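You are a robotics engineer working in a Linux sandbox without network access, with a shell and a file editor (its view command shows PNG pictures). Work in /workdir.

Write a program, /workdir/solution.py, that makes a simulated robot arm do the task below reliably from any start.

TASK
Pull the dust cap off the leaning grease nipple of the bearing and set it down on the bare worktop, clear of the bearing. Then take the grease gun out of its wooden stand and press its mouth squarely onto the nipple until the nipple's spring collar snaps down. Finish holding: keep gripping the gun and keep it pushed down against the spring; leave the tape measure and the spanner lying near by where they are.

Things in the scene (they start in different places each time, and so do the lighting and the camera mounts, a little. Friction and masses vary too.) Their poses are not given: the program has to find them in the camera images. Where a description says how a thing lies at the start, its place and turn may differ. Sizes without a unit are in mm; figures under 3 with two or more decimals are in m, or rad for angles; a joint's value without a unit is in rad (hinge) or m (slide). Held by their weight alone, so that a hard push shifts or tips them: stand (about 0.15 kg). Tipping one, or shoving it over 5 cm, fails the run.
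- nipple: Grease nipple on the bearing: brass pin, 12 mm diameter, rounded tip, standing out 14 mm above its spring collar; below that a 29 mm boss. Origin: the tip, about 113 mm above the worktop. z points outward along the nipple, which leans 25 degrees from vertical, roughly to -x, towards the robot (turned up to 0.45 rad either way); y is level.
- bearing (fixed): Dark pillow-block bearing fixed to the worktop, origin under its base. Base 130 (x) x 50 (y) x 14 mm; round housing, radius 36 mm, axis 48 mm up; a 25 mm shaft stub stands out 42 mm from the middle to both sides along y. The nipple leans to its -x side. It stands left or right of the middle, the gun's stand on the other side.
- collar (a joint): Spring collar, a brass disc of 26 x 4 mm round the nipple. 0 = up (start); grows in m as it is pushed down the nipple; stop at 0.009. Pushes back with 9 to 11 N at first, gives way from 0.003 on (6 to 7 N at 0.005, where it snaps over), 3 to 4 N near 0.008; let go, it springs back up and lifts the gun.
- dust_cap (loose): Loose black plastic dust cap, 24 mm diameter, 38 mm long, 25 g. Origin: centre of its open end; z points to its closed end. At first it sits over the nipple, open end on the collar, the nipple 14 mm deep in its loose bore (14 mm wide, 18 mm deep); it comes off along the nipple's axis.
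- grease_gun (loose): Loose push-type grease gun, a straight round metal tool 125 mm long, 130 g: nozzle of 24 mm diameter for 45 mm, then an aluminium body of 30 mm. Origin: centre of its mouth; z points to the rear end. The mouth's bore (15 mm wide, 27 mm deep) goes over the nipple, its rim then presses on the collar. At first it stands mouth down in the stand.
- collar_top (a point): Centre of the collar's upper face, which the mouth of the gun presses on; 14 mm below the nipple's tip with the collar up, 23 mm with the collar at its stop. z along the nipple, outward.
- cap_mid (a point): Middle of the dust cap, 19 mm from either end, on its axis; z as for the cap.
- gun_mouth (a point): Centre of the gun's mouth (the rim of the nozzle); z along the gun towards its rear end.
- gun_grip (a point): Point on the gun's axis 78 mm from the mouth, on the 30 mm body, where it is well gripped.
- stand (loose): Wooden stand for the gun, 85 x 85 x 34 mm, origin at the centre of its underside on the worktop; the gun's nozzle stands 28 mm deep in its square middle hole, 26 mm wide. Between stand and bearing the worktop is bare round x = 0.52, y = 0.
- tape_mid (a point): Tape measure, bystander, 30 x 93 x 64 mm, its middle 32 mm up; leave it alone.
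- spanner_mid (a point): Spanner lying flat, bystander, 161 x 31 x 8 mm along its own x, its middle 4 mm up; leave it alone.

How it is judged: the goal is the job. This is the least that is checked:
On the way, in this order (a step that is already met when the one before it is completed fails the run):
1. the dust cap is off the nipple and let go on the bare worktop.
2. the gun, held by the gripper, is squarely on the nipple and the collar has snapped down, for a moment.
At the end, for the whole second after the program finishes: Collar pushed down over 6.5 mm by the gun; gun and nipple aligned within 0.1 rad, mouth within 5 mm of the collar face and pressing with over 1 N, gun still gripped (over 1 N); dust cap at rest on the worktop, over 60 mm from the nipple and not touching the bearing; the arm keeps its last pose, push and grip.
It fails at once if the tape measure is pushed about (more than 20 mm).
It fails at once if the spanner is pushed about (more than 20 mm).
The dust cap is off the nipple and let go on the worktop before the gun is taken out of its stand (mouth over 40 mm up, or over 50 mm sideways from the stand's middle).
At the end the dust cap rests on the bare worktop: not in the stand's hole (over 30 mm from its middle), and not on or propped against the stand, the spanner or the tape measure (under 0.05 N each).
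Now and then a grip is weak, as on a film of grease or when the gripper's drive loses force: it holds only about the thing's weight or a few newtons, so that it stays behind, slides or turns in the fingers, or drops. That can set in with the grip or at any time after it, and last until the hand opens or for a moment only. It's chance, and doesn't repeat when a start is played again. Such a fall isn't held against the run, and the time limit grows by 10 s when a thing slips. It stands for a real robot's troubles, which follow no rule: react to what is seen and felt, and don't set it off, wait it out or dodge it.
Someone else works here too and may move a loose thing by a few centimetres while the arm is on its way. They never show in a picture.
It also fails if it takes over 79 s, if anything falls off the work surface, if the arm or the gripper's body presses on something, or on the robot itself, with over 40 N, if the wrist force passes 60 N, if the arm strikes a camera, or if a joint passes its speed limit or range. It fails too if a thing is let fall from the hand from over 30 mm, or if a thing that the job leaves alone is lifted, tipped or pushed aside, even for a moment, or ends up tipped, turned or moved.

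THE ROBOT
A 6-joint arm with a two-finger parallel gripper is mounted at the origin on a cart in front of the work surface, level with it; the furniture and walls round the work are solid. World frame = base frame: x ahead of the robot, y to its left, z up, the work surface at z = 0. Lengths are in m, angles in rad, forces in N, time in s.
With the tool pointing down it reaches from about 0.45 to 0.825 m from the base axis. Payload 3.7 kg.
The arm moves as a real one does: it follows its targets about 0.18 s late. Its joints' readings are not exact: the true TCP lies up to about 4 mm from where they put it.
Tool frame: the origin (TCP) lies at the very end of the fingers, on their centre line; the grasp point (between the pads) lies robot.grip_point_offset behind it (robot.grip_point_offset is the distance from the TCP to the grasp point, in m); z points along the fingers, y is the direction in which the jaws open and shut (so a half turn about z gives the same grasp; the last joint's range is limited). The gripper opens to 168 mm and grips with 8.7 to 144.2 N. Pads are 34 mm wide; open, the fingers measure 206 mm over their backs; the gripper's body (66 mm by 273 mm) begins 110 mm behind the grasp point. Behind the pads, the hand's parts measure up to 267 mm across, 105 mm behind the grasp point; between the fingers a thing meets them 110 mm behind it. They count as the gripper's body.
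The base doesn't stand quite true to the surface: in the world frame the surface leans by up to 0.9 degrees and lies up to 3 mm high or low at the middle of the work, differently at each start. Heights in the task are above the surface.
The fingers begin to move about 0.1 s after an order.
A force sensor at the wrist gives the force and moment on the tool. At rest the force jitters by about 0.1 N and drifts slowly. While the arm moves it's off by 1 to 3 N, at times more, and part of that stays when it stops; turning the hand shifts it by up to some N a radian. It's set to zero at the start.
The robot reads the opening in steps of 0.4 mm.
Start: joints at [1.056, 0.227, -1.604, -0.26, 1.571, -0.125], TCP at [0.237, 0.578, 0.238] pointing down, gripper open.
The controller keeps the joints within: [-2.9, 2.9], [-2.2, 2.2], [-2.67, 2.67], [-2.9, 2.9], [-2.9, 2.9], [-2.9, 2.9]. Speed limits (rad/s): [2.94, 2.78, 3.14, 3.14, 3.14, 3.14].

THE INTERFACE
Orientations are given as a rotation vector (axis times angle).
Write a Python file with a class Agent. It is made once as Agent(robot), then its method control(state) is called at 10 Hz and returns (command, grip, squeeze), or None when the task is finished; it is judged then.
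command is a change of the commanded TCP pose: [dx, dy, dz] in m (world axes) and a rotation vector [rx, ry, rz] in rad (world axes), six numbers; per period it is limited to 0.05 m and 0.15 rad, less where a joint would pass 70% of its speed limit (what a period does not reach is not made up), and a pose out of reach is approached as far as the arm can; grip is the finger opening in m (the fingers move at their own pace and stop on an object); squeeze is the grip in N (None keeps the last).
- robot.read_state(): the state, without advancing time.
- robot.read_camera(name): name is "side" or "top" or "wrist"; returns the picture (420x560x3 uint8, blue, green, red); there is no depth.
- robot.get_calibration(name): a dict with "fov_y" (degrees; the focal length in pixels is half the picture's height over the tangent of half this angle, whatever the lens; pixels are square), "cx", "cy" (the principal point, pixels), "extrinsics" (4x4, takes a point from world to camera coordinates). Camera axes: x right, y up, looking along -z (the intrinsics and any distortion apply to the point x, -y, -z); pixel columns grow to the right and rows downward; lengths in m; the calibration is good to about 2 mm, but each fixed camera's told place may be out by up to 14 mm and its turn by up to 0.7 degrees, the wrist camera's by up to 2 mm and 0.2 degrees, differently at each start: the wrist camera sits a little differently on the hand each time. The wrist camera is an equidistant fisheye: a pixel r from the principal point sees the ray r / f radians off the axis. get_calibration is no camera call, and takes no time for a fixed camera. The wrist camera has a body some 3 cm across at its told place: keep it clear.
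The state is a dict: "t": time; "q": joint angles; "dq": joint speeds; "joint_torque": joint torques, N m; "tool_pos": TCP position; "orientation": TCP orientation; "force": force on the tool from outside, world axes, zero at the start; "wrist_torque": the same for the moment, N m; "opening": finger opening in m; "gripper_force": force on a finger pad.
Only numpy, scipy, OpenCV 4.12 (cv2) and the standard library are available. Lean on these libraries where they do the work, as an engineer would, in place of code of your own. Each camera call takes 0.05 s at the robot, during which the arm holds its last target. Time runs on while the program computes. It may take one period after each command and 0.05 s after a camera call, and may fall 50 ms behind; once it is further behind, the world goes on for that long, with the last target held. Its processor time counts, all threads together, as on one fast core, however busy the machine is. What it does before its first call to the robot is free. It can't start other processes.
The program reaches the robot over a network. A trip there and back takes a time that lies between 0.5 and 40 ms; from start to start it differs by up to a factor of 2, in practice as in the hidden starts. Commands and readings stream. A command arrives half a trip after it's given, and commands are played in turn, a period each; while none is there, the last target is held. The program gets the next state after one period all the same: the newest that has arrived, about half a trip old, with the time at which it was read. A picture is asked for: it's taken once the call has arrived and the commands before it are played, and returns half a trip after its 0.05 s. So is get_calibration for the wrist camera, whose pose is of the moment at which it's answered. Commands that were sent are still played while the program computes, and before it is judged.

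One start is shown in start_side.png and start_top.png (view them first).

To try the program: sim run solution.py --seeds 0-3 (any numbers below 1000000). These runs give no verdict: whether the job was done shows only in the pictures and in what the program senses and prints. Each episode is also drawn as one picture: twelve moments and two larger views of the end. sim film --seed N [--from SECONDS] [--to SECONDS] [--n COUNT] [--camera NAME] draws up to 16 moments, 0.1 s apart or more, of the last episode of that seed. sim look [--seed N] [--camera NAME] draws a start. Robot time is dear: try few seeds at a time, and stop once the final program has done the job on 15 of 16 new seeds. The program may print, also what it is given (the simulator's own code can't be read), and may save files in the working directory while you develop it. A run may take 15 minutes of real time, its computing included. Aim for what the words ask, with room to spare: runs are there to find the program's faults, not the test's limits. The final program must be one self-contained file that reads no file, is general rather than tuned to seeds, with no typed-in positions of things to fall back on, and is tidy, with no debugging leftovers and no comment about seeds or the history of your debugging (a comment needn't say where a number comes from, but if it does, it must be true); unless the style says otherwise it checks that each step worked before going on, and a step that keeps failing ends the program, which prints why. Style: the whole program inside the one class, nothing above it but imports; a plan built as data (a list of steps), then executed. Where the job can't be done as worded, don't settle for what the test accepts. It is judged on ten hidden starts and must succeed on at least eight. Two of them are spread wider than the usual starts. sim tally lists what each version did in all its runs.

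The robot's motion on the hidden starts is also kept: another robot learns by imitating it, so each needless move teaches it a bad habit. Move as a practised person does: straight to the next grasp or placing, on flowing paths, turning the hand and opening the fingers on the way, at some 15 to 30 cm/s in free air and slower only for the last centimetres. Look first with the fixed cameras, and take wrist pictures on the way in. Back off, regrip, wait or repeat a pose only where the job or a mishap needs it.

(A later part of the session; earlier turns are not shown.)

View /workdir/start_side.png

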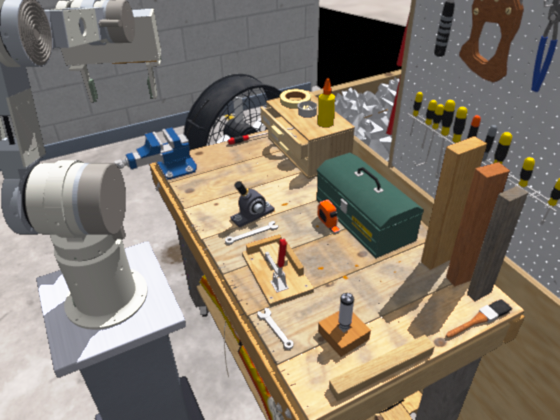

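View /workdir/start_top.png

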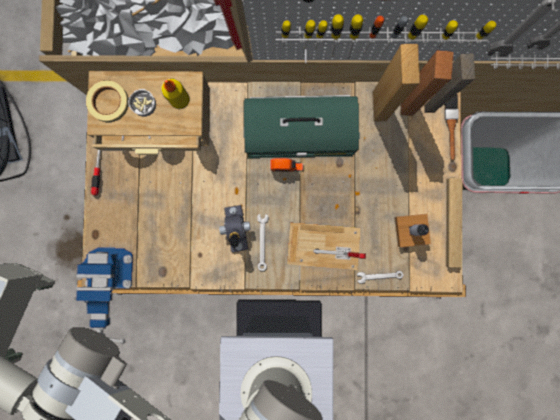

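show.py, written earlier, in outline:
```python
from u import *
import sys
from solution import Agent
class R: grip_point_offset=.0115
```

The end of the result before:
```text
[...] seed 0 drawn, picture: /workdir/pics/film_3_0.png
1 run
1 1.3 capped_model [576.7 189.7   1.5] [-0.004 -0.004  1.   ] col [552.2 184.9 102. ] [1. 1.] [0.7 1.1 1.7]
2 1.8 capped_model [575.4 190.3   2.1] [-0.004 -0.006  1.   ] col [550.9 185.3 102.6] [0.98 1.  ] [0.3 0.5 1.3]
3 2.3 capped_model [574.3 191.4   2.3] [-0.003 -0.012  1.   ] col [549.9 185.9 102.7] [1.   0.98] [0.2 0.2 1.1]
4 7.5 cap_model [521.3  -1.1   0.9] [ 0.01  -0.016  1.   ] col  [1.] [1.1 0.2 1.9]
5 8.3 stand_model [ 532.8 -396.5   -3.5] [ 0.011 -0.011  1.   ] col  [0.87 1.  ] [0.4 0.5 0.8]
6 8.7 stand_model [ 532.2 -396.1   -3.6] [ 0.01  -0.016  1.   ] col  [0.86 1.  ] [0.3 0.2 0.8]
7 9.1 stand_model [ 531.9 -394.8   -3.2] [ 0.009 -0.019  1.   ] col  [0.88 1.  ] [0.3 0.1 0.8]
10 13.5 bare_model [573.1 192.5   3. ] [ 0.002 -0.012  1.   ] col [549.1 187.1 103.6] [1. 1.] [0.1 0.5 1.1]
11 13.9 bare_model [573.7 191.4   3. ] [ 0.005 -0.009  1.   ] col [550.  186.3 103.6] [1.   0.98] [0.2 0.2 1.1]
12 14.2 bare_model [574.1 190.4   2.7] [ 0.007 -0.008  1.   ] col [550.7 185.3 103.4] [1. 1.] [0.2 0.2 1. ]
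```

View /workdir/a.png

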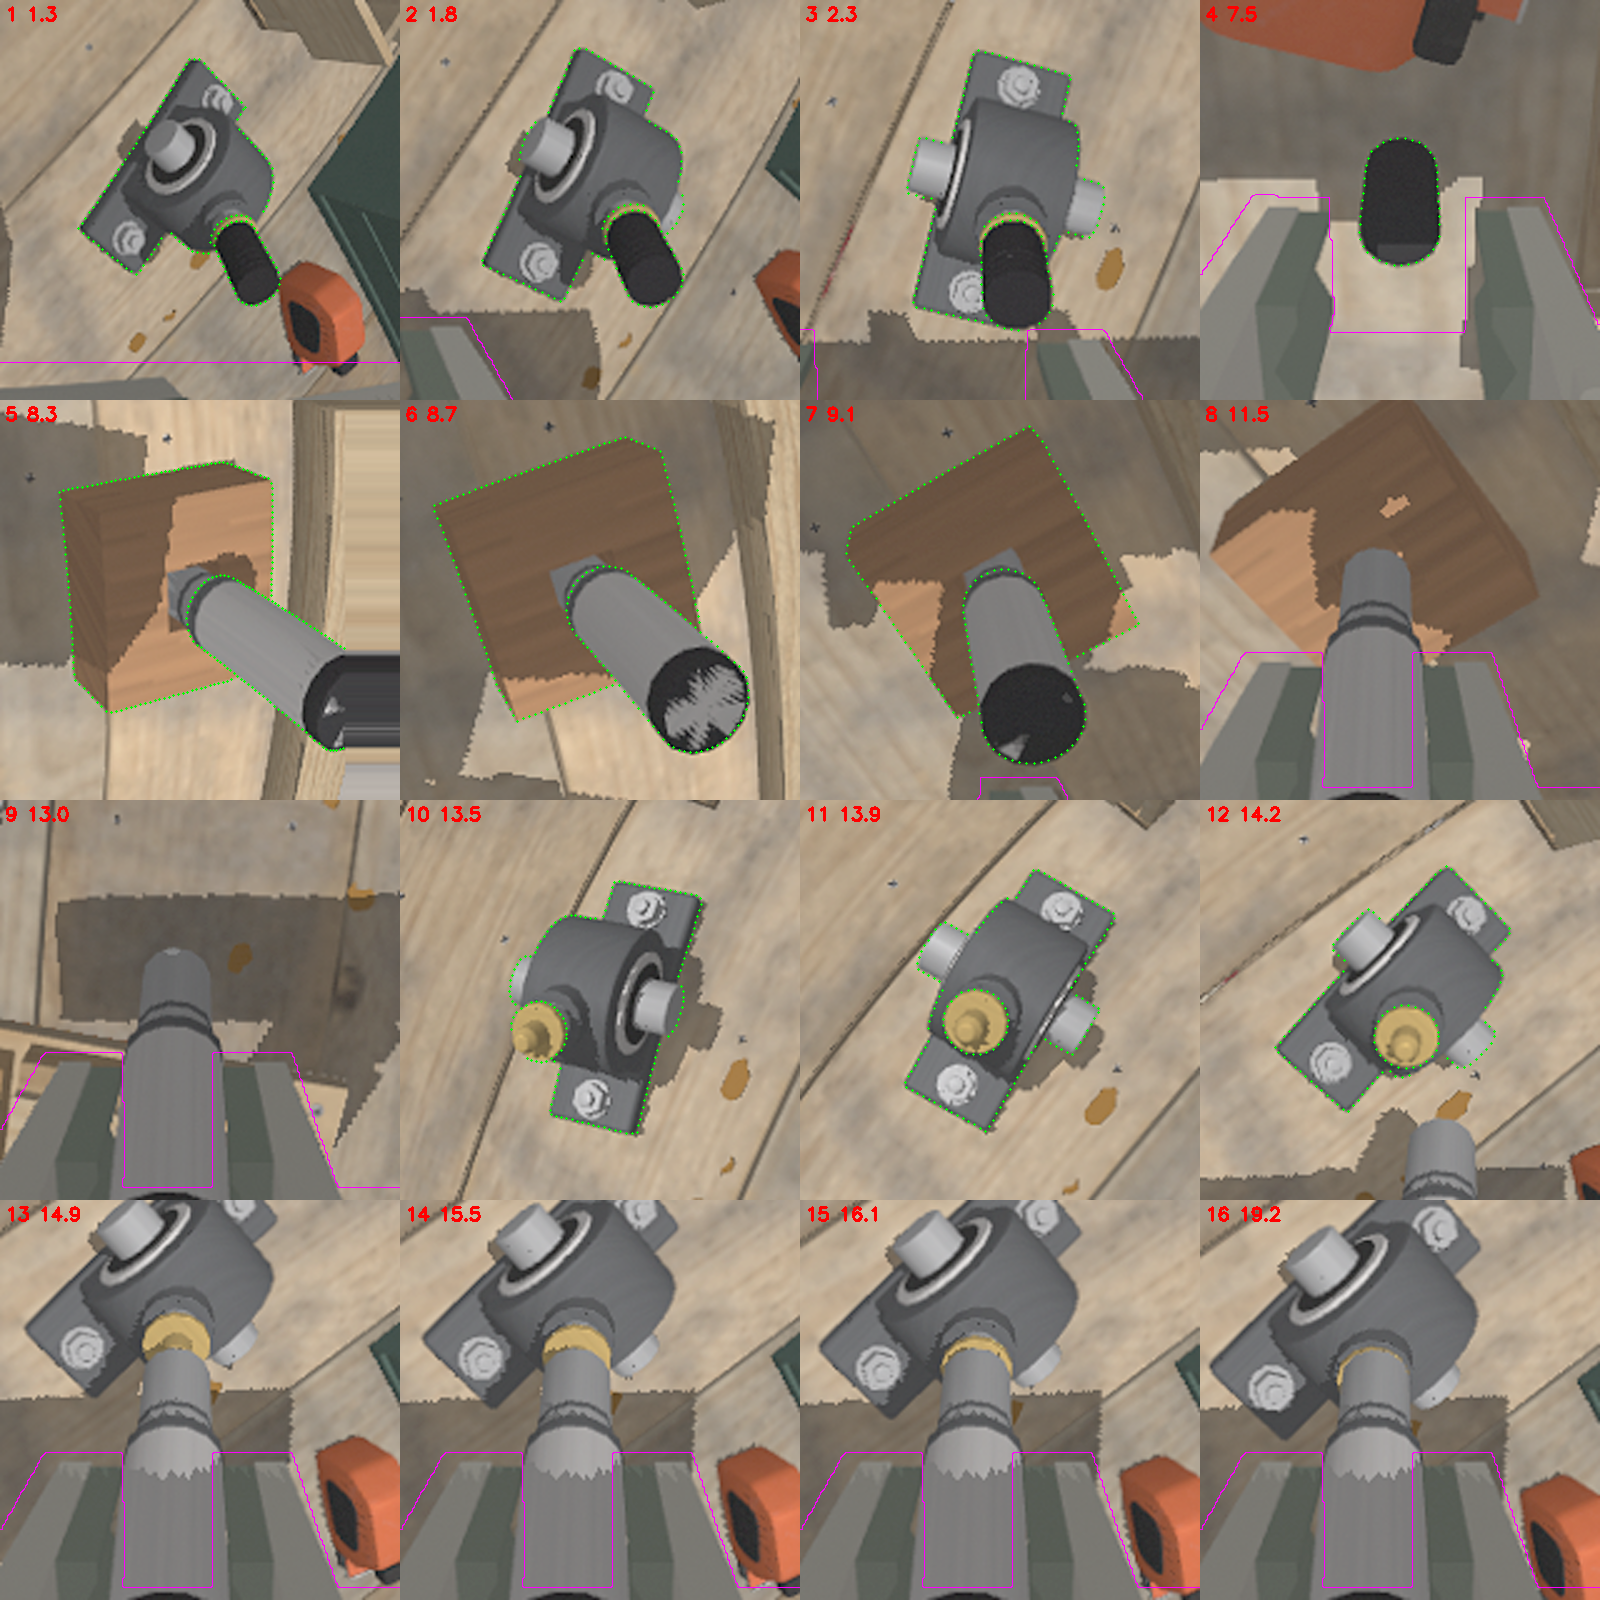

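```bash
cd /workdir; cat > tr.py <<'E'
from show import *
d=load(sys.argv[1]);lo,hi=map(float,sys.argv[2:4]);L=d['log']
for p,(st,T,c,cpu,h) in zip([L[0]]+L,L):
    if lo<=st['t']<=hi:
        v=np.linalg.norm(st['tool_pos']-p[0]['tool_pos'])/max(st['t']-p[0]['t'],1e-3)
        print(f"{st['t']:.2f}",(st['tool_pos']*1e3).round(1),((T[:3,3]-st['tool_pos'])*1e3).round(1),f'v{v:.2f} F',st['force'].round(1),f"o{st['opening']*1e3:.1f} g{st['gripper_force']:.1f} q3 {st['q'][2]:.2f} q6 {st['q'][5]:.2f} cpu{cpu:.2f}")
E
python3 tr.py 0 2.4 12.5
```

View /workdir/pics/film_3_0.png

```text
2.46 [514.  187.9 163.3] [ 14.2  -6.4 -20.4] v0.17 F [ 2.  -2.4 -1.5] o64.0 g0.0 q3 -2.24 q6 -0.15 cpu0.00
2.56 [519.2 185.  159.5] [ 13.1  -2.8 -25.4] v0.07 F [ 1.4 -1.1  1.5] o64.0 g0.0 q3 -2.24 q6 -0.15 cpu0.00
2.66 [524.  183.7 153.2] [ 11.8  -0.9 -26.9] v0.08 F [ 1.5 -1.1  1. ] o64.0 g0.0 q3 -2.24 q6 -0.15 cpu0.00
2.76 [527.6 182.9 143.8] [ 10.9   0.2 -23.2] v0.10 F [ 2.3 -0.1 -0.7] o64.0 g0.0 q3 -2.24 q6 -0.15 cpu0.00
2.86 [531.2 183.1 134.7] [  9.    0.3 -17.8] v0.10 F [ 1.4 -1.4  0.3] o64.0 g0.0 q3 -2.23 q6 -0.15 cpu0.00
2.96 [534.5 183.6 126.9] [  6.5  -0.  -11.7] v0.08 F [ 1.4 -0.8  0.3] o64.0 g0.0 q3 -2.23 q6 -0.15 cpu0.00
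3.06 [537.3 183.9 121.3] [ 3.8 -0.3 -6.3] v0.06 F [ 2.4 -0.8  0.1] o64.0 g0.0 q3 -2.23 q6 -0.15 cpu0.00
3.16 [539.3 184.  117.8] [ 1.8 -0.4 -2.9] v0.04 F [ 1.4 -1.2 -0.7] o64.0 g0.0 q3 -2.22 q6 -0.15 cpu0.00
3.26 [540.5 184.  116.5] [ 0.6 -0.4 -1.5] v0.02 F [ 1.8 -0.8  0.3] o64.0 g0.0 q3 -2.22 q6 -0.15 cpu0.00
3.36 [541.2 184.1 116.3] [-0.1 -0.5 -1.4] v0.01 F [ 1.2 -1.2  0.2] o64.0 g0.0 q3 -2.22 q6 -0.15 cpu0.00
3.46 [541.5 184.1 116.4] [-0.4 -0.5 -1.5] v0.00 F [ 1.1 -0.8  0.6] o58.7 g0.0 q3 -2.22 q6 -0.15 cpu0.00
3.56 [541.5 184.1 116.2] [-0.4 -0.5 -1.3] v0.00 F [ 1.1 -1.   0.3] o44.5 g0.0 q3 -2.22 q6 -0.15 cpu0.00
3.66 [541.5 184.  115.9] [-0.3 -0.4 -1. ] v0.00 F [ 1.1 -1.1 -0.1] o29.2 g0.0 q3 -2.22 q6 -0.15 cpu0.00
3.76 [541.5 184.1 115.8] [-0.4 -0.5 -0.9] v0.00 F [-0.1 -1.   2. ] o23.6 g19.8 q3 -2.22 q6 -0.15 cpu0.00
3.86 [541.5 184.1 115.8] [-0.9 -0.6  0.1] v0.00 F [ 1.2 -0.8  1.2] o23.6 g20.2 q3 -2.22 q6 -0.15 cpu0.01
3.96 [541.5 184.1 115.7] [-2.4 -0.9  3.4] v0.00 F [ 1.1 -1.   1.3] o23.9 g7.2 q3 -2.22 q6 -0.15 cpu0.00
4.06 [541.5 184.1 115.8] [-5.1 -2.4  9. ] v0.00 F [ 1.6 -0.8  0.5] o23.9 g7.1 q3 -2.22 q6 -0.15 cpu0.00
4.16 [540.7 183.9 116.7] [-8.  -7.7 13.4] v0.01 F [ 2.  -1.4 -0.7] o23.9 g7.1 q3 -2.22 q6 -0.15 cpu0.00
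4.26 [538.9 183.2 120. ] [ -9.8 -18.6  12.4] v0.04 F [ 2.4 -1.3 -0.2] o23.9 g7.1 q3 -2.22 q6 -0.15 cpu0.00
4.36 [535.9 181.1 125.1] [ -9.9 -34.6   4.8] v0.06 F [ 0.6  1.3 -1.1] o23.9 g7.1 q3 -2.22 q6 -0.15 cpu0.00
4.46 [532.  174.7 129.3] [ -8.1 -51.9  -7.2] v0.09 F [ 1.5  0.8 -0.2] o23.9 g7.1 q3 -2.22 q6 -0.15 cpu0.00
4.56 [528.9 163.  131.3] [ -6.5 -67.2 -20. ] v0.12 F [ 1.3  1.9 -0.2] o23.9 g7.1 q3 -2.21 q6 -0.15 cpu0.00
4.66 [527.  145.3 129.4] [ -5.8 -76.9 -29.6] v0.18 F [ 1.4 -0.5  0.7] o23.9 g7.1 q3 -2.19 q6 -0.15 cpu0.00
4.76 [525.7 122.1 123.1] [ -5.8 -79.  -34.8] v0.24 F [ 0.7 -1.3  1.1] o23.9 g7.1 q3 -2.15 q6 -0.16 cpu0.00
4.86 [524.7  95.8 113.7] [ -5.7 -72.8 -36.5] v0.28 F [ 2.4 -2.3 -0.2] o23.9 g7.1 q3 -2.11 q6 -0.16 cpu0.00
4.96 [523.5  69.5 102.5] [ -5.2 -60.  -36. ] v0.29 F [ 2.  -1.8  0.3] o23.9 g7.1 q3 -2.05 q6 -0.15 cpu0.00
5.06 [522.2  45.3  91. ] [ -4.2 -42.9 -34.8] v0.27 F [ 2.1 -3.9 -1.7] o23.9 g7.1 q3 -2.00 q6 -0.15 cpu0.00
5.16 [520.9  25.8  79.6] [ -3.  -25.5 -33.5] v0.23 F [ 0.4 -4.2 -3.1] o23.9 g7.1 q3 -1.95 q6 -0.14 cpu0.00
5.26 [519.8  12.4  68.5] [ -2.  -12.2 -31.5] v0.17 F [ 2.5 -4.2 -0.6] o23.9 g7.1 q3 -1.92 q6 -0.13 cpu0.00
5.36 [518.8   5.   57.8] [ -0.9  -4.8 -28.1] v0.13 F [ 1.8 -2.7 -0.8] o23.9 g7.1 q3 -1.91 q6 -0.13 cpu0.00
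5.46 [518.3   2.3  47.8] [ -0.5  -2.  -22.9] v0.10 F [ 0.8 -2.4 -1.1] o23.9 g7.1 q3 -1.91 q6 -0.13 cpu0.00
5.56 [518.9   1.7  39.3] [ -1.1  -1.5 -17.1] v0.08 F [ 2.1 -1.6 -0.2] o23.9 g7.1 q3 -1.91 q6 -0.13 cpu0.00
5.66 [518.3   1.6  31.9] [ -0.4  -1.4 -10.3] v0.08 F [ 2.  -1.6 -1.2] o23.9 g7.1 q3 -1.92 q6 -0.13 cpu0.00
5.76 [518.    1.4  26.7] [-0.1 -1.2 -5.2] v0.05 F [ 1.7 -1.9 -1.4] o23.9 g7.1 q3 -1.92 q6 -0.13 cpu0.00
5.86 [518.1   1.1  24. ] [-0.2 -0.9 -3.7] v0.03 F [ 1.8 -1.6 -1.4] o23.9 g7.1 q3 -1.92 q6 -0.13 cpu0.00
5.96 [518.3   0.9  23. ] [-0.4 -0.6 -4. ] v0.01 F [ 1.8 -1.8 -1.1] o23.9 g7.1 q3 -1.92 q6 -0.13 cpu0.00
6.06 [518.6   0.7  22.6] [-0.7 -0.5 -4.7] v0.01 F [ 1.8 -1.6 -0.8] o23.9 g7.1 q3 -1.92 q6 -0.13 cpu0.00
6.16 [518.6   0.6  21.4] [-0.7 -0.4 -4.8] v0.01 F [ 1.4 -1.5 -0.8] o23.9 g7.1 q3 -1.92 q6 -0.13 cpu0.00
6.26 [518.4   0.6  20. ] [-0.5 -0.4 -4.5] v0.01 F [ 1.7 -2.1 -0.1] o23.9 g7.2 q3 -1.93 q6 -0.13 cpu0.00
6.36 [518.3   0.6  18.6] [-0.4 -0.4 -4.3] v0.01 F [ 1.9 -1.9  1. ] o23.9 g7.3 q3 -1.93 q6 -0.13 cpu0.00
6.46 [518.2   0.6  17.3] [-0.3 -0.4 -4.2] v0.01 F [ 1.7 -1.7 -0.1] o23.9 g7.1 q3 -1.93 q6 -0.13 cpu0.00
6.56 [518.6   0.5  16.4] [-0.7 -0.3  0. ] v0.01 F [-4.  -1.7 19.3] o23.6 g20.0 q3 -1.93 q6 -0.13 cpu0.00
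6.66 [519.6   0.3  16.2] [-1.8 -0.1  0.1] v0.01 F [-2.  -0.9 23. ] o23.6 g20.0 q3 -1.93 q6 -0.13 cpu0.00
6.76 [519.7   0.3  16.3] [-1.8 -0.1  0.1] v0.00 F [-2. -1. 21.] o23.6 g20.0 q3 -1.93 q6 -0.13 cpu0.00
6.86 [518.5   0.4  16.1] [-0.6 -0.2  1.4] v0.01 F [ 1.3 -1.4 -0.9] o28.8 g0.0 q3 -1.93 q6 -0.13 cpu0.03
6.96 [517.9   0.5  15.9] [ 0.  -0.3  5.1] v0.01 F [ 1.3 -1.6 -0.7] o39.6 g0.0 q3 -1.93 q6 -0.13 cpu0.00
7.06 [517.5   0.6  16.3] [ 0.4 -0.3 11.9] v0.01 F [ 1.5 -1.7 -0.8] o41.9 g0.0 q3 -1.93 q6 -0.13 cpu0.00
7.16 [516.7   0.7  17.7] [ 1.2 -0.5 21.2] v0.02 F [ 1.7 -1.1 -0.6] o41.9 g0.0 q3 -1.93 q6 -0.13 cpu0.00
7.26 [516.7   0.7  21.9] [ 1.3 -2.6 29.9] v0.04 F [ 1.5 -1.3 -2.2] o41.9 g0.0 q3 -1.92 q6 -0.13 cpu0.00
7.36 [517.2   0.6  29.7] [ 1.1 -9.6 34.7] v0.08 F [ 1.8 -1.5 -1.2] o41.9 g0.0 q3 -1.92 q6 -0.13 cpu0.00
7.46 [517.9  -0.2  40.6] [  1.1 -22.8  34.4] v0.11 F [ 1.4 -0.  -1.1] o41.9 g0.0 q3 -1.91 q6 -0.13 cpu0.01
7.65 [520.2  -7.   62.5] [ -0.3 -37.   20.9] v0.12 F [ 1.7 -1.9  0.8] o41.9 g0.0 q3 -1.89 q6 -0.13 cpu0.00
7.75 [519.  -12.5  67.8] [  2.1 -58.2  22.2] v0.08 F [ 0.6  0.6 -1.1] o47.1 g0.0 q3 -1.88 q6 -0.13 cpu0.00
7.85 [519.1 -25.4  74.8] [  3.4 -74.4  21. ] v0.15 F [ 2.2  0.6 -0.8] o60.2 g0.0 q3 -1.86 q6 -0.14 cpu0.00
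7.95 [520.9 -46.   83.3] [  3.  -83.2  18.2] v0.22 F [0.9 0.1 0.5] o63.6 g0.0 q3 -1.84 q6 -0.14 cpu0.00
8.05 [522.6 -71.6  90.8] [  2.6 -87.   16.4] v0.27 F [ 1.  -0.4 -1.8] o64.0 g0.0 q3 -1.81 q6 -0.15 cpu0.00
8.15 [ 524.2 -100.    97.5] [  2.4 -88.1  15.5] v0.29 F [ 0.1 -3.1 -0.9] o64.0 g0.0 q3 -1.77 q6 -0.16 cpu0.00
8.25 [ 525.4 -129.2  103.2] [  2.6 -88.3  15.4] v0.30 F [ 2.1 -3.1 -0.8] o64.0 g0.0 q3 -1.73 q6 -0.16 cpu0.00
8.35 [ 526.6 -158.6  108.9] [ -1.2 -87.8  13.4] v0.30 F [ 0.3 -4.   0. ] o64.0 g0.0 q3 -1.68 q6 -0.17 cpu0.02
8.53 [ 528.1 -207.3  117.3] [ -3.  -68.3   9.8] v0.27 F [ 2.2 -3.7 -1.1] o64.0 g0.0 q3 -1.58 q6 -0.17 cpu0.00
8.63 [ 527.  -224.   119.9] [ -1.1 -80.9  12.6] v0.17 F [ 1.7 -2.1 -2.9] o64.0 g0.0 q3 -1.54 q6 -0.17 cpu0.00
8.73 [ 527.  -247.5  124.9] [ -0.4 -85.8  12.8] v0.24 F [ 3.2 -0.8  0.1] o64.0 g0.0 q3 -1.49 q6 -0.17 cpu0.02
8.92 [ 526.2 -294.9  131.5] [  1.1 -63.1   9.4] v0.26 F [ 0.9 -5.3  0. ] o64.0 g0.0 q3 -1.36 q6 -0.16 cpu0.00
9.02 [ 525.6 -311.2  134.4] [  2.6 -65.3   6.4] v0.17 F [ 0.5 -1.  -1.4] o64.0 g0.0 q3 -1.31 q6 -0.16 cpu0.00
9.12 [ 527.8 -333.7  140.1] [  0.7 -53.5  -3. ] v0.23 F [ 1.  -3.4  1.4] o64.0 g0.0 q3 -1.22 q6 -0.15 cpu0.02
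9.30 [ 527.5 -369.9  140.3] [  1.2 -21.8 -10.4] v0.20 F [ 1.2 -5.7 -1.9] o64.0 g0.0 q3 -1.09 q6 -0.14 cpu0.00
9.40 [ 527.2 -378.6  139. ] [  1.5 -14.1 -18.6] v0.09 F [ 0.  -3.2  0.1] o64.0 g0.0 q3 -1.06 q6 -0.14 cpu0.00
9.50 [ 528.4 -386.5  136.7] [  0.2  -6.2 -26.3] v0.08 F [ 2.  -4.3  1. ] o64.0 g0.0 q3 -1.03 q6 -0.13 cpu0.00
9.60 [ 528.2 -390.2  129.2] [  0.5  -2.5 -28.8] v0.08 F [ 2.3 -4.4 -0.4] o64.0 g0.0 q3 -1.03 q6 -0.13 cpu0.00
9.70 [ 528.9 -391.8  120.6] [ -0.3  -0.9 -29.9] v0.09 F [ 1.9 -3.3 -0.9] o64.0 g0.0 q3 -1.03 q6 -0.13 cpu0.00
9.80 [ 529.1 -391.9  111.1] [ -0.4  -0.8 -28.9] v0.09 F [ 1.6 -2.8 -0.4] o64.0 g0.0 q3 -1.05 q6 -0.13 cpu0.00
9.90 [ 529.1 -392.   101.4] [ -0.4  -0.7 -25.5] v0.10 F [ 0.6 -2.6 -1. ] o64.0 g0.0 q3 -1.07 q6 -0.13 cpu0.00
10.00 [ 529.  -392.    91.8] [ -0.4  -0.7 -19.9] v0.10 F [ 1.3 -2.2 -1.8] o64.0 g0.0 q3 -1.08 q6 -0.13 cpu0.00
10.10 [ 528.9 -391.9   83.5] [ -0.2  -0.8 -13.2] v0.08 F [ 2.1 -2.9 -0.9] o64.0 g0.0 q3 -1.09 q6 -0.13 cpu0.00
10.20 [ 528.8 -391.8   77.2] [-0.2 -0.8 -7.3] v0.06 F [ 1.  -2.7 -2. ] o64.0 g0.0 q3 -1.10 q6 -0.13 cpu0.00
10.30 [ 528.8 -392.    73.4] [-0.2 -0.7 -3.5] v0.04 F [ 1.7 -3.4 -1. ] o64.0 g0.0 q3 -1.11 q6 -0.13 cpu0.00
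10.40 [ 528.9 -392.2   71.7] [-0.3 -0.5 -1.8] v0.02 F [ 1.2 -2.7 -1. ] o64.0 g0.0 q3 -1.11 q6 -0.13 cpu0.00
10.50 [ 529.  -392.4   71.2] [-0.4 -0.3 -1.3] v0.01 F [ 1.5 -2.7 -0.7] o64.0 g0.0 q3 -1.11 q6 -0.13 cpu0.00
10.60 [ 529.1 -392.5   71.1] [-0.4 -0.2 -1.1] v0.00 F [ 1.6 -2.8 -0.6] o58.7 g0.0 q3 -1.11 q6 -0.13 cpu0.00
10.70 [ 529.  -392.4   70.9] [-0.4 -0.2 -1. ] v0.00 F [ 1.8 -2.9 -0.7] o44.5 g0.0 q3 -1.11 q6 -0.13 cpu0.00
10.80 [ 529.  -392.4   70.7] [-0.3 -0.3 -0.8] v0.00 F [ 2.3 -1.2  0.9] o29.2 g43.2 q3 -1.11 q6 -0.13 cpu0.00
10.90 [ 529.  -392.4   70.7] [-0.3 -0.3  0.3] v0.00 F [ 1.6 -1.8  2. ] o28.8 g80.0 q3 -1.11 q6 -0.13 cpu0.01
11.00 [ 529.  -392.4   70.7] [-0.3 -0.3  3.9] v0.00 F [ 1.7 -1.8  1.7] o28.8 g80.0 q3 -1.11 q6 -0.13 cpu0.00
11.10 [ 529.  -392.4   70.7] [-0.3 -0.3 11.1] v0.00 F [ 1.9 -2.5  1.9] o28.8 g80.0 q3 -1.11 q6 -0.13 cpu0.00
11.20 [ 528.2 -391.7   71. ] [ 0.5 -1.  21.5] v0.01 F [ 0.8 -2.5 -3.4] o28.8 g80.0 q3 -1.11 q6 -0.13 cpu0.00
11.30 [ 527.7 -391.3   74.4] [ 1.  -1.4 31.7] v0.03 F [ 0.8 -3.5 -3.1] o28.8 g80.0 q3 -1.11 q6 -0.13 cpu0.00
11.40 [ 528.2 -391.7   82.6] [ 0.5 -1.  38.3] v0.08 F [ 1.6 -3.6 -3.6] o28.8 g80.0 q3 -1.09 q6 -0.13 cpu0.00
11.50 [ 528.7 -392.1   94.3] [-0.  -0.5 41.7] v0.12 F [ 1.4 -3.4 -4.6] o28.8 g80.0 q3 -1.08 q6 -0.13 cpu0.01
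11.69 [ 529.9 -393.3  118. ] [-1.3  1.7 32.5] v0.12 F [ 1.8 -4.5  0.4] o28.8 g80.0 q3 -1.04 q6 -0.13 cpu0.00
11.79 [ 528.8 -392.2  125.2] [-0.5  5.8 37.9] v0.07 F [ 1.  -3.2 -3.6] o28.8 g80.0 q3 -1.02 q6 -0.13 cpu0.00
11.89 [ 528.2 -391.7  136.2] [-0.6 17.2 36.7] v0.11 F [ 2.1 -4.4 -3.5] o28.8 g80.0 q3 -1.00 q6 -0.13 cpu0.00
11.99 [ 528.  -390.8  149.4] [-1.4 35.2 30. ] v0.13 F [ 1.7 -4.5 -2.1] o28.8 g80.0 q3 -0.98 q6 -0.13 cpu0.00
12.09 [ 528.1 -385.1  161.8] [-3.  55.  21.2] v0.14 F [ 2.5 -4.6 -1.3] o28.8 g80.0 q3 -1.00 q6 -0.15 cpu0.00
12.19 [ 527.5 -372.8  171.3] [-4.1 71.8 13.7] v0.16 F [ 1.9 -5.6 -1.3] o28.8 g80.0 q3 -1.05 q6 -0.17 cpu0.00
12.29 [ 526.8 -354.2  178.3] [-5.1 83.1  8.4] v0.20 F [ 2.  -3.9 -2.4] o28.8 g80.0 q3 -1.14 q6 -0.21 cpu0.00
12.39 [ 525.8 -329.8  183.5] [-5.8 88.6  4.9] v0.25 F [ 0.5 -2.6 -3. ] o28.8 g80.0 q3 -1.26 q6 -0.25 cpu0.00
12.49 [ 524.6 -301.7  187.2] [-6.3 90.5  2.8] v0.28 F [ 0.5 -0.7 -1.8] o28.8 g80.0 q3 -1.39 q6 -0.30 cpu0.00
```

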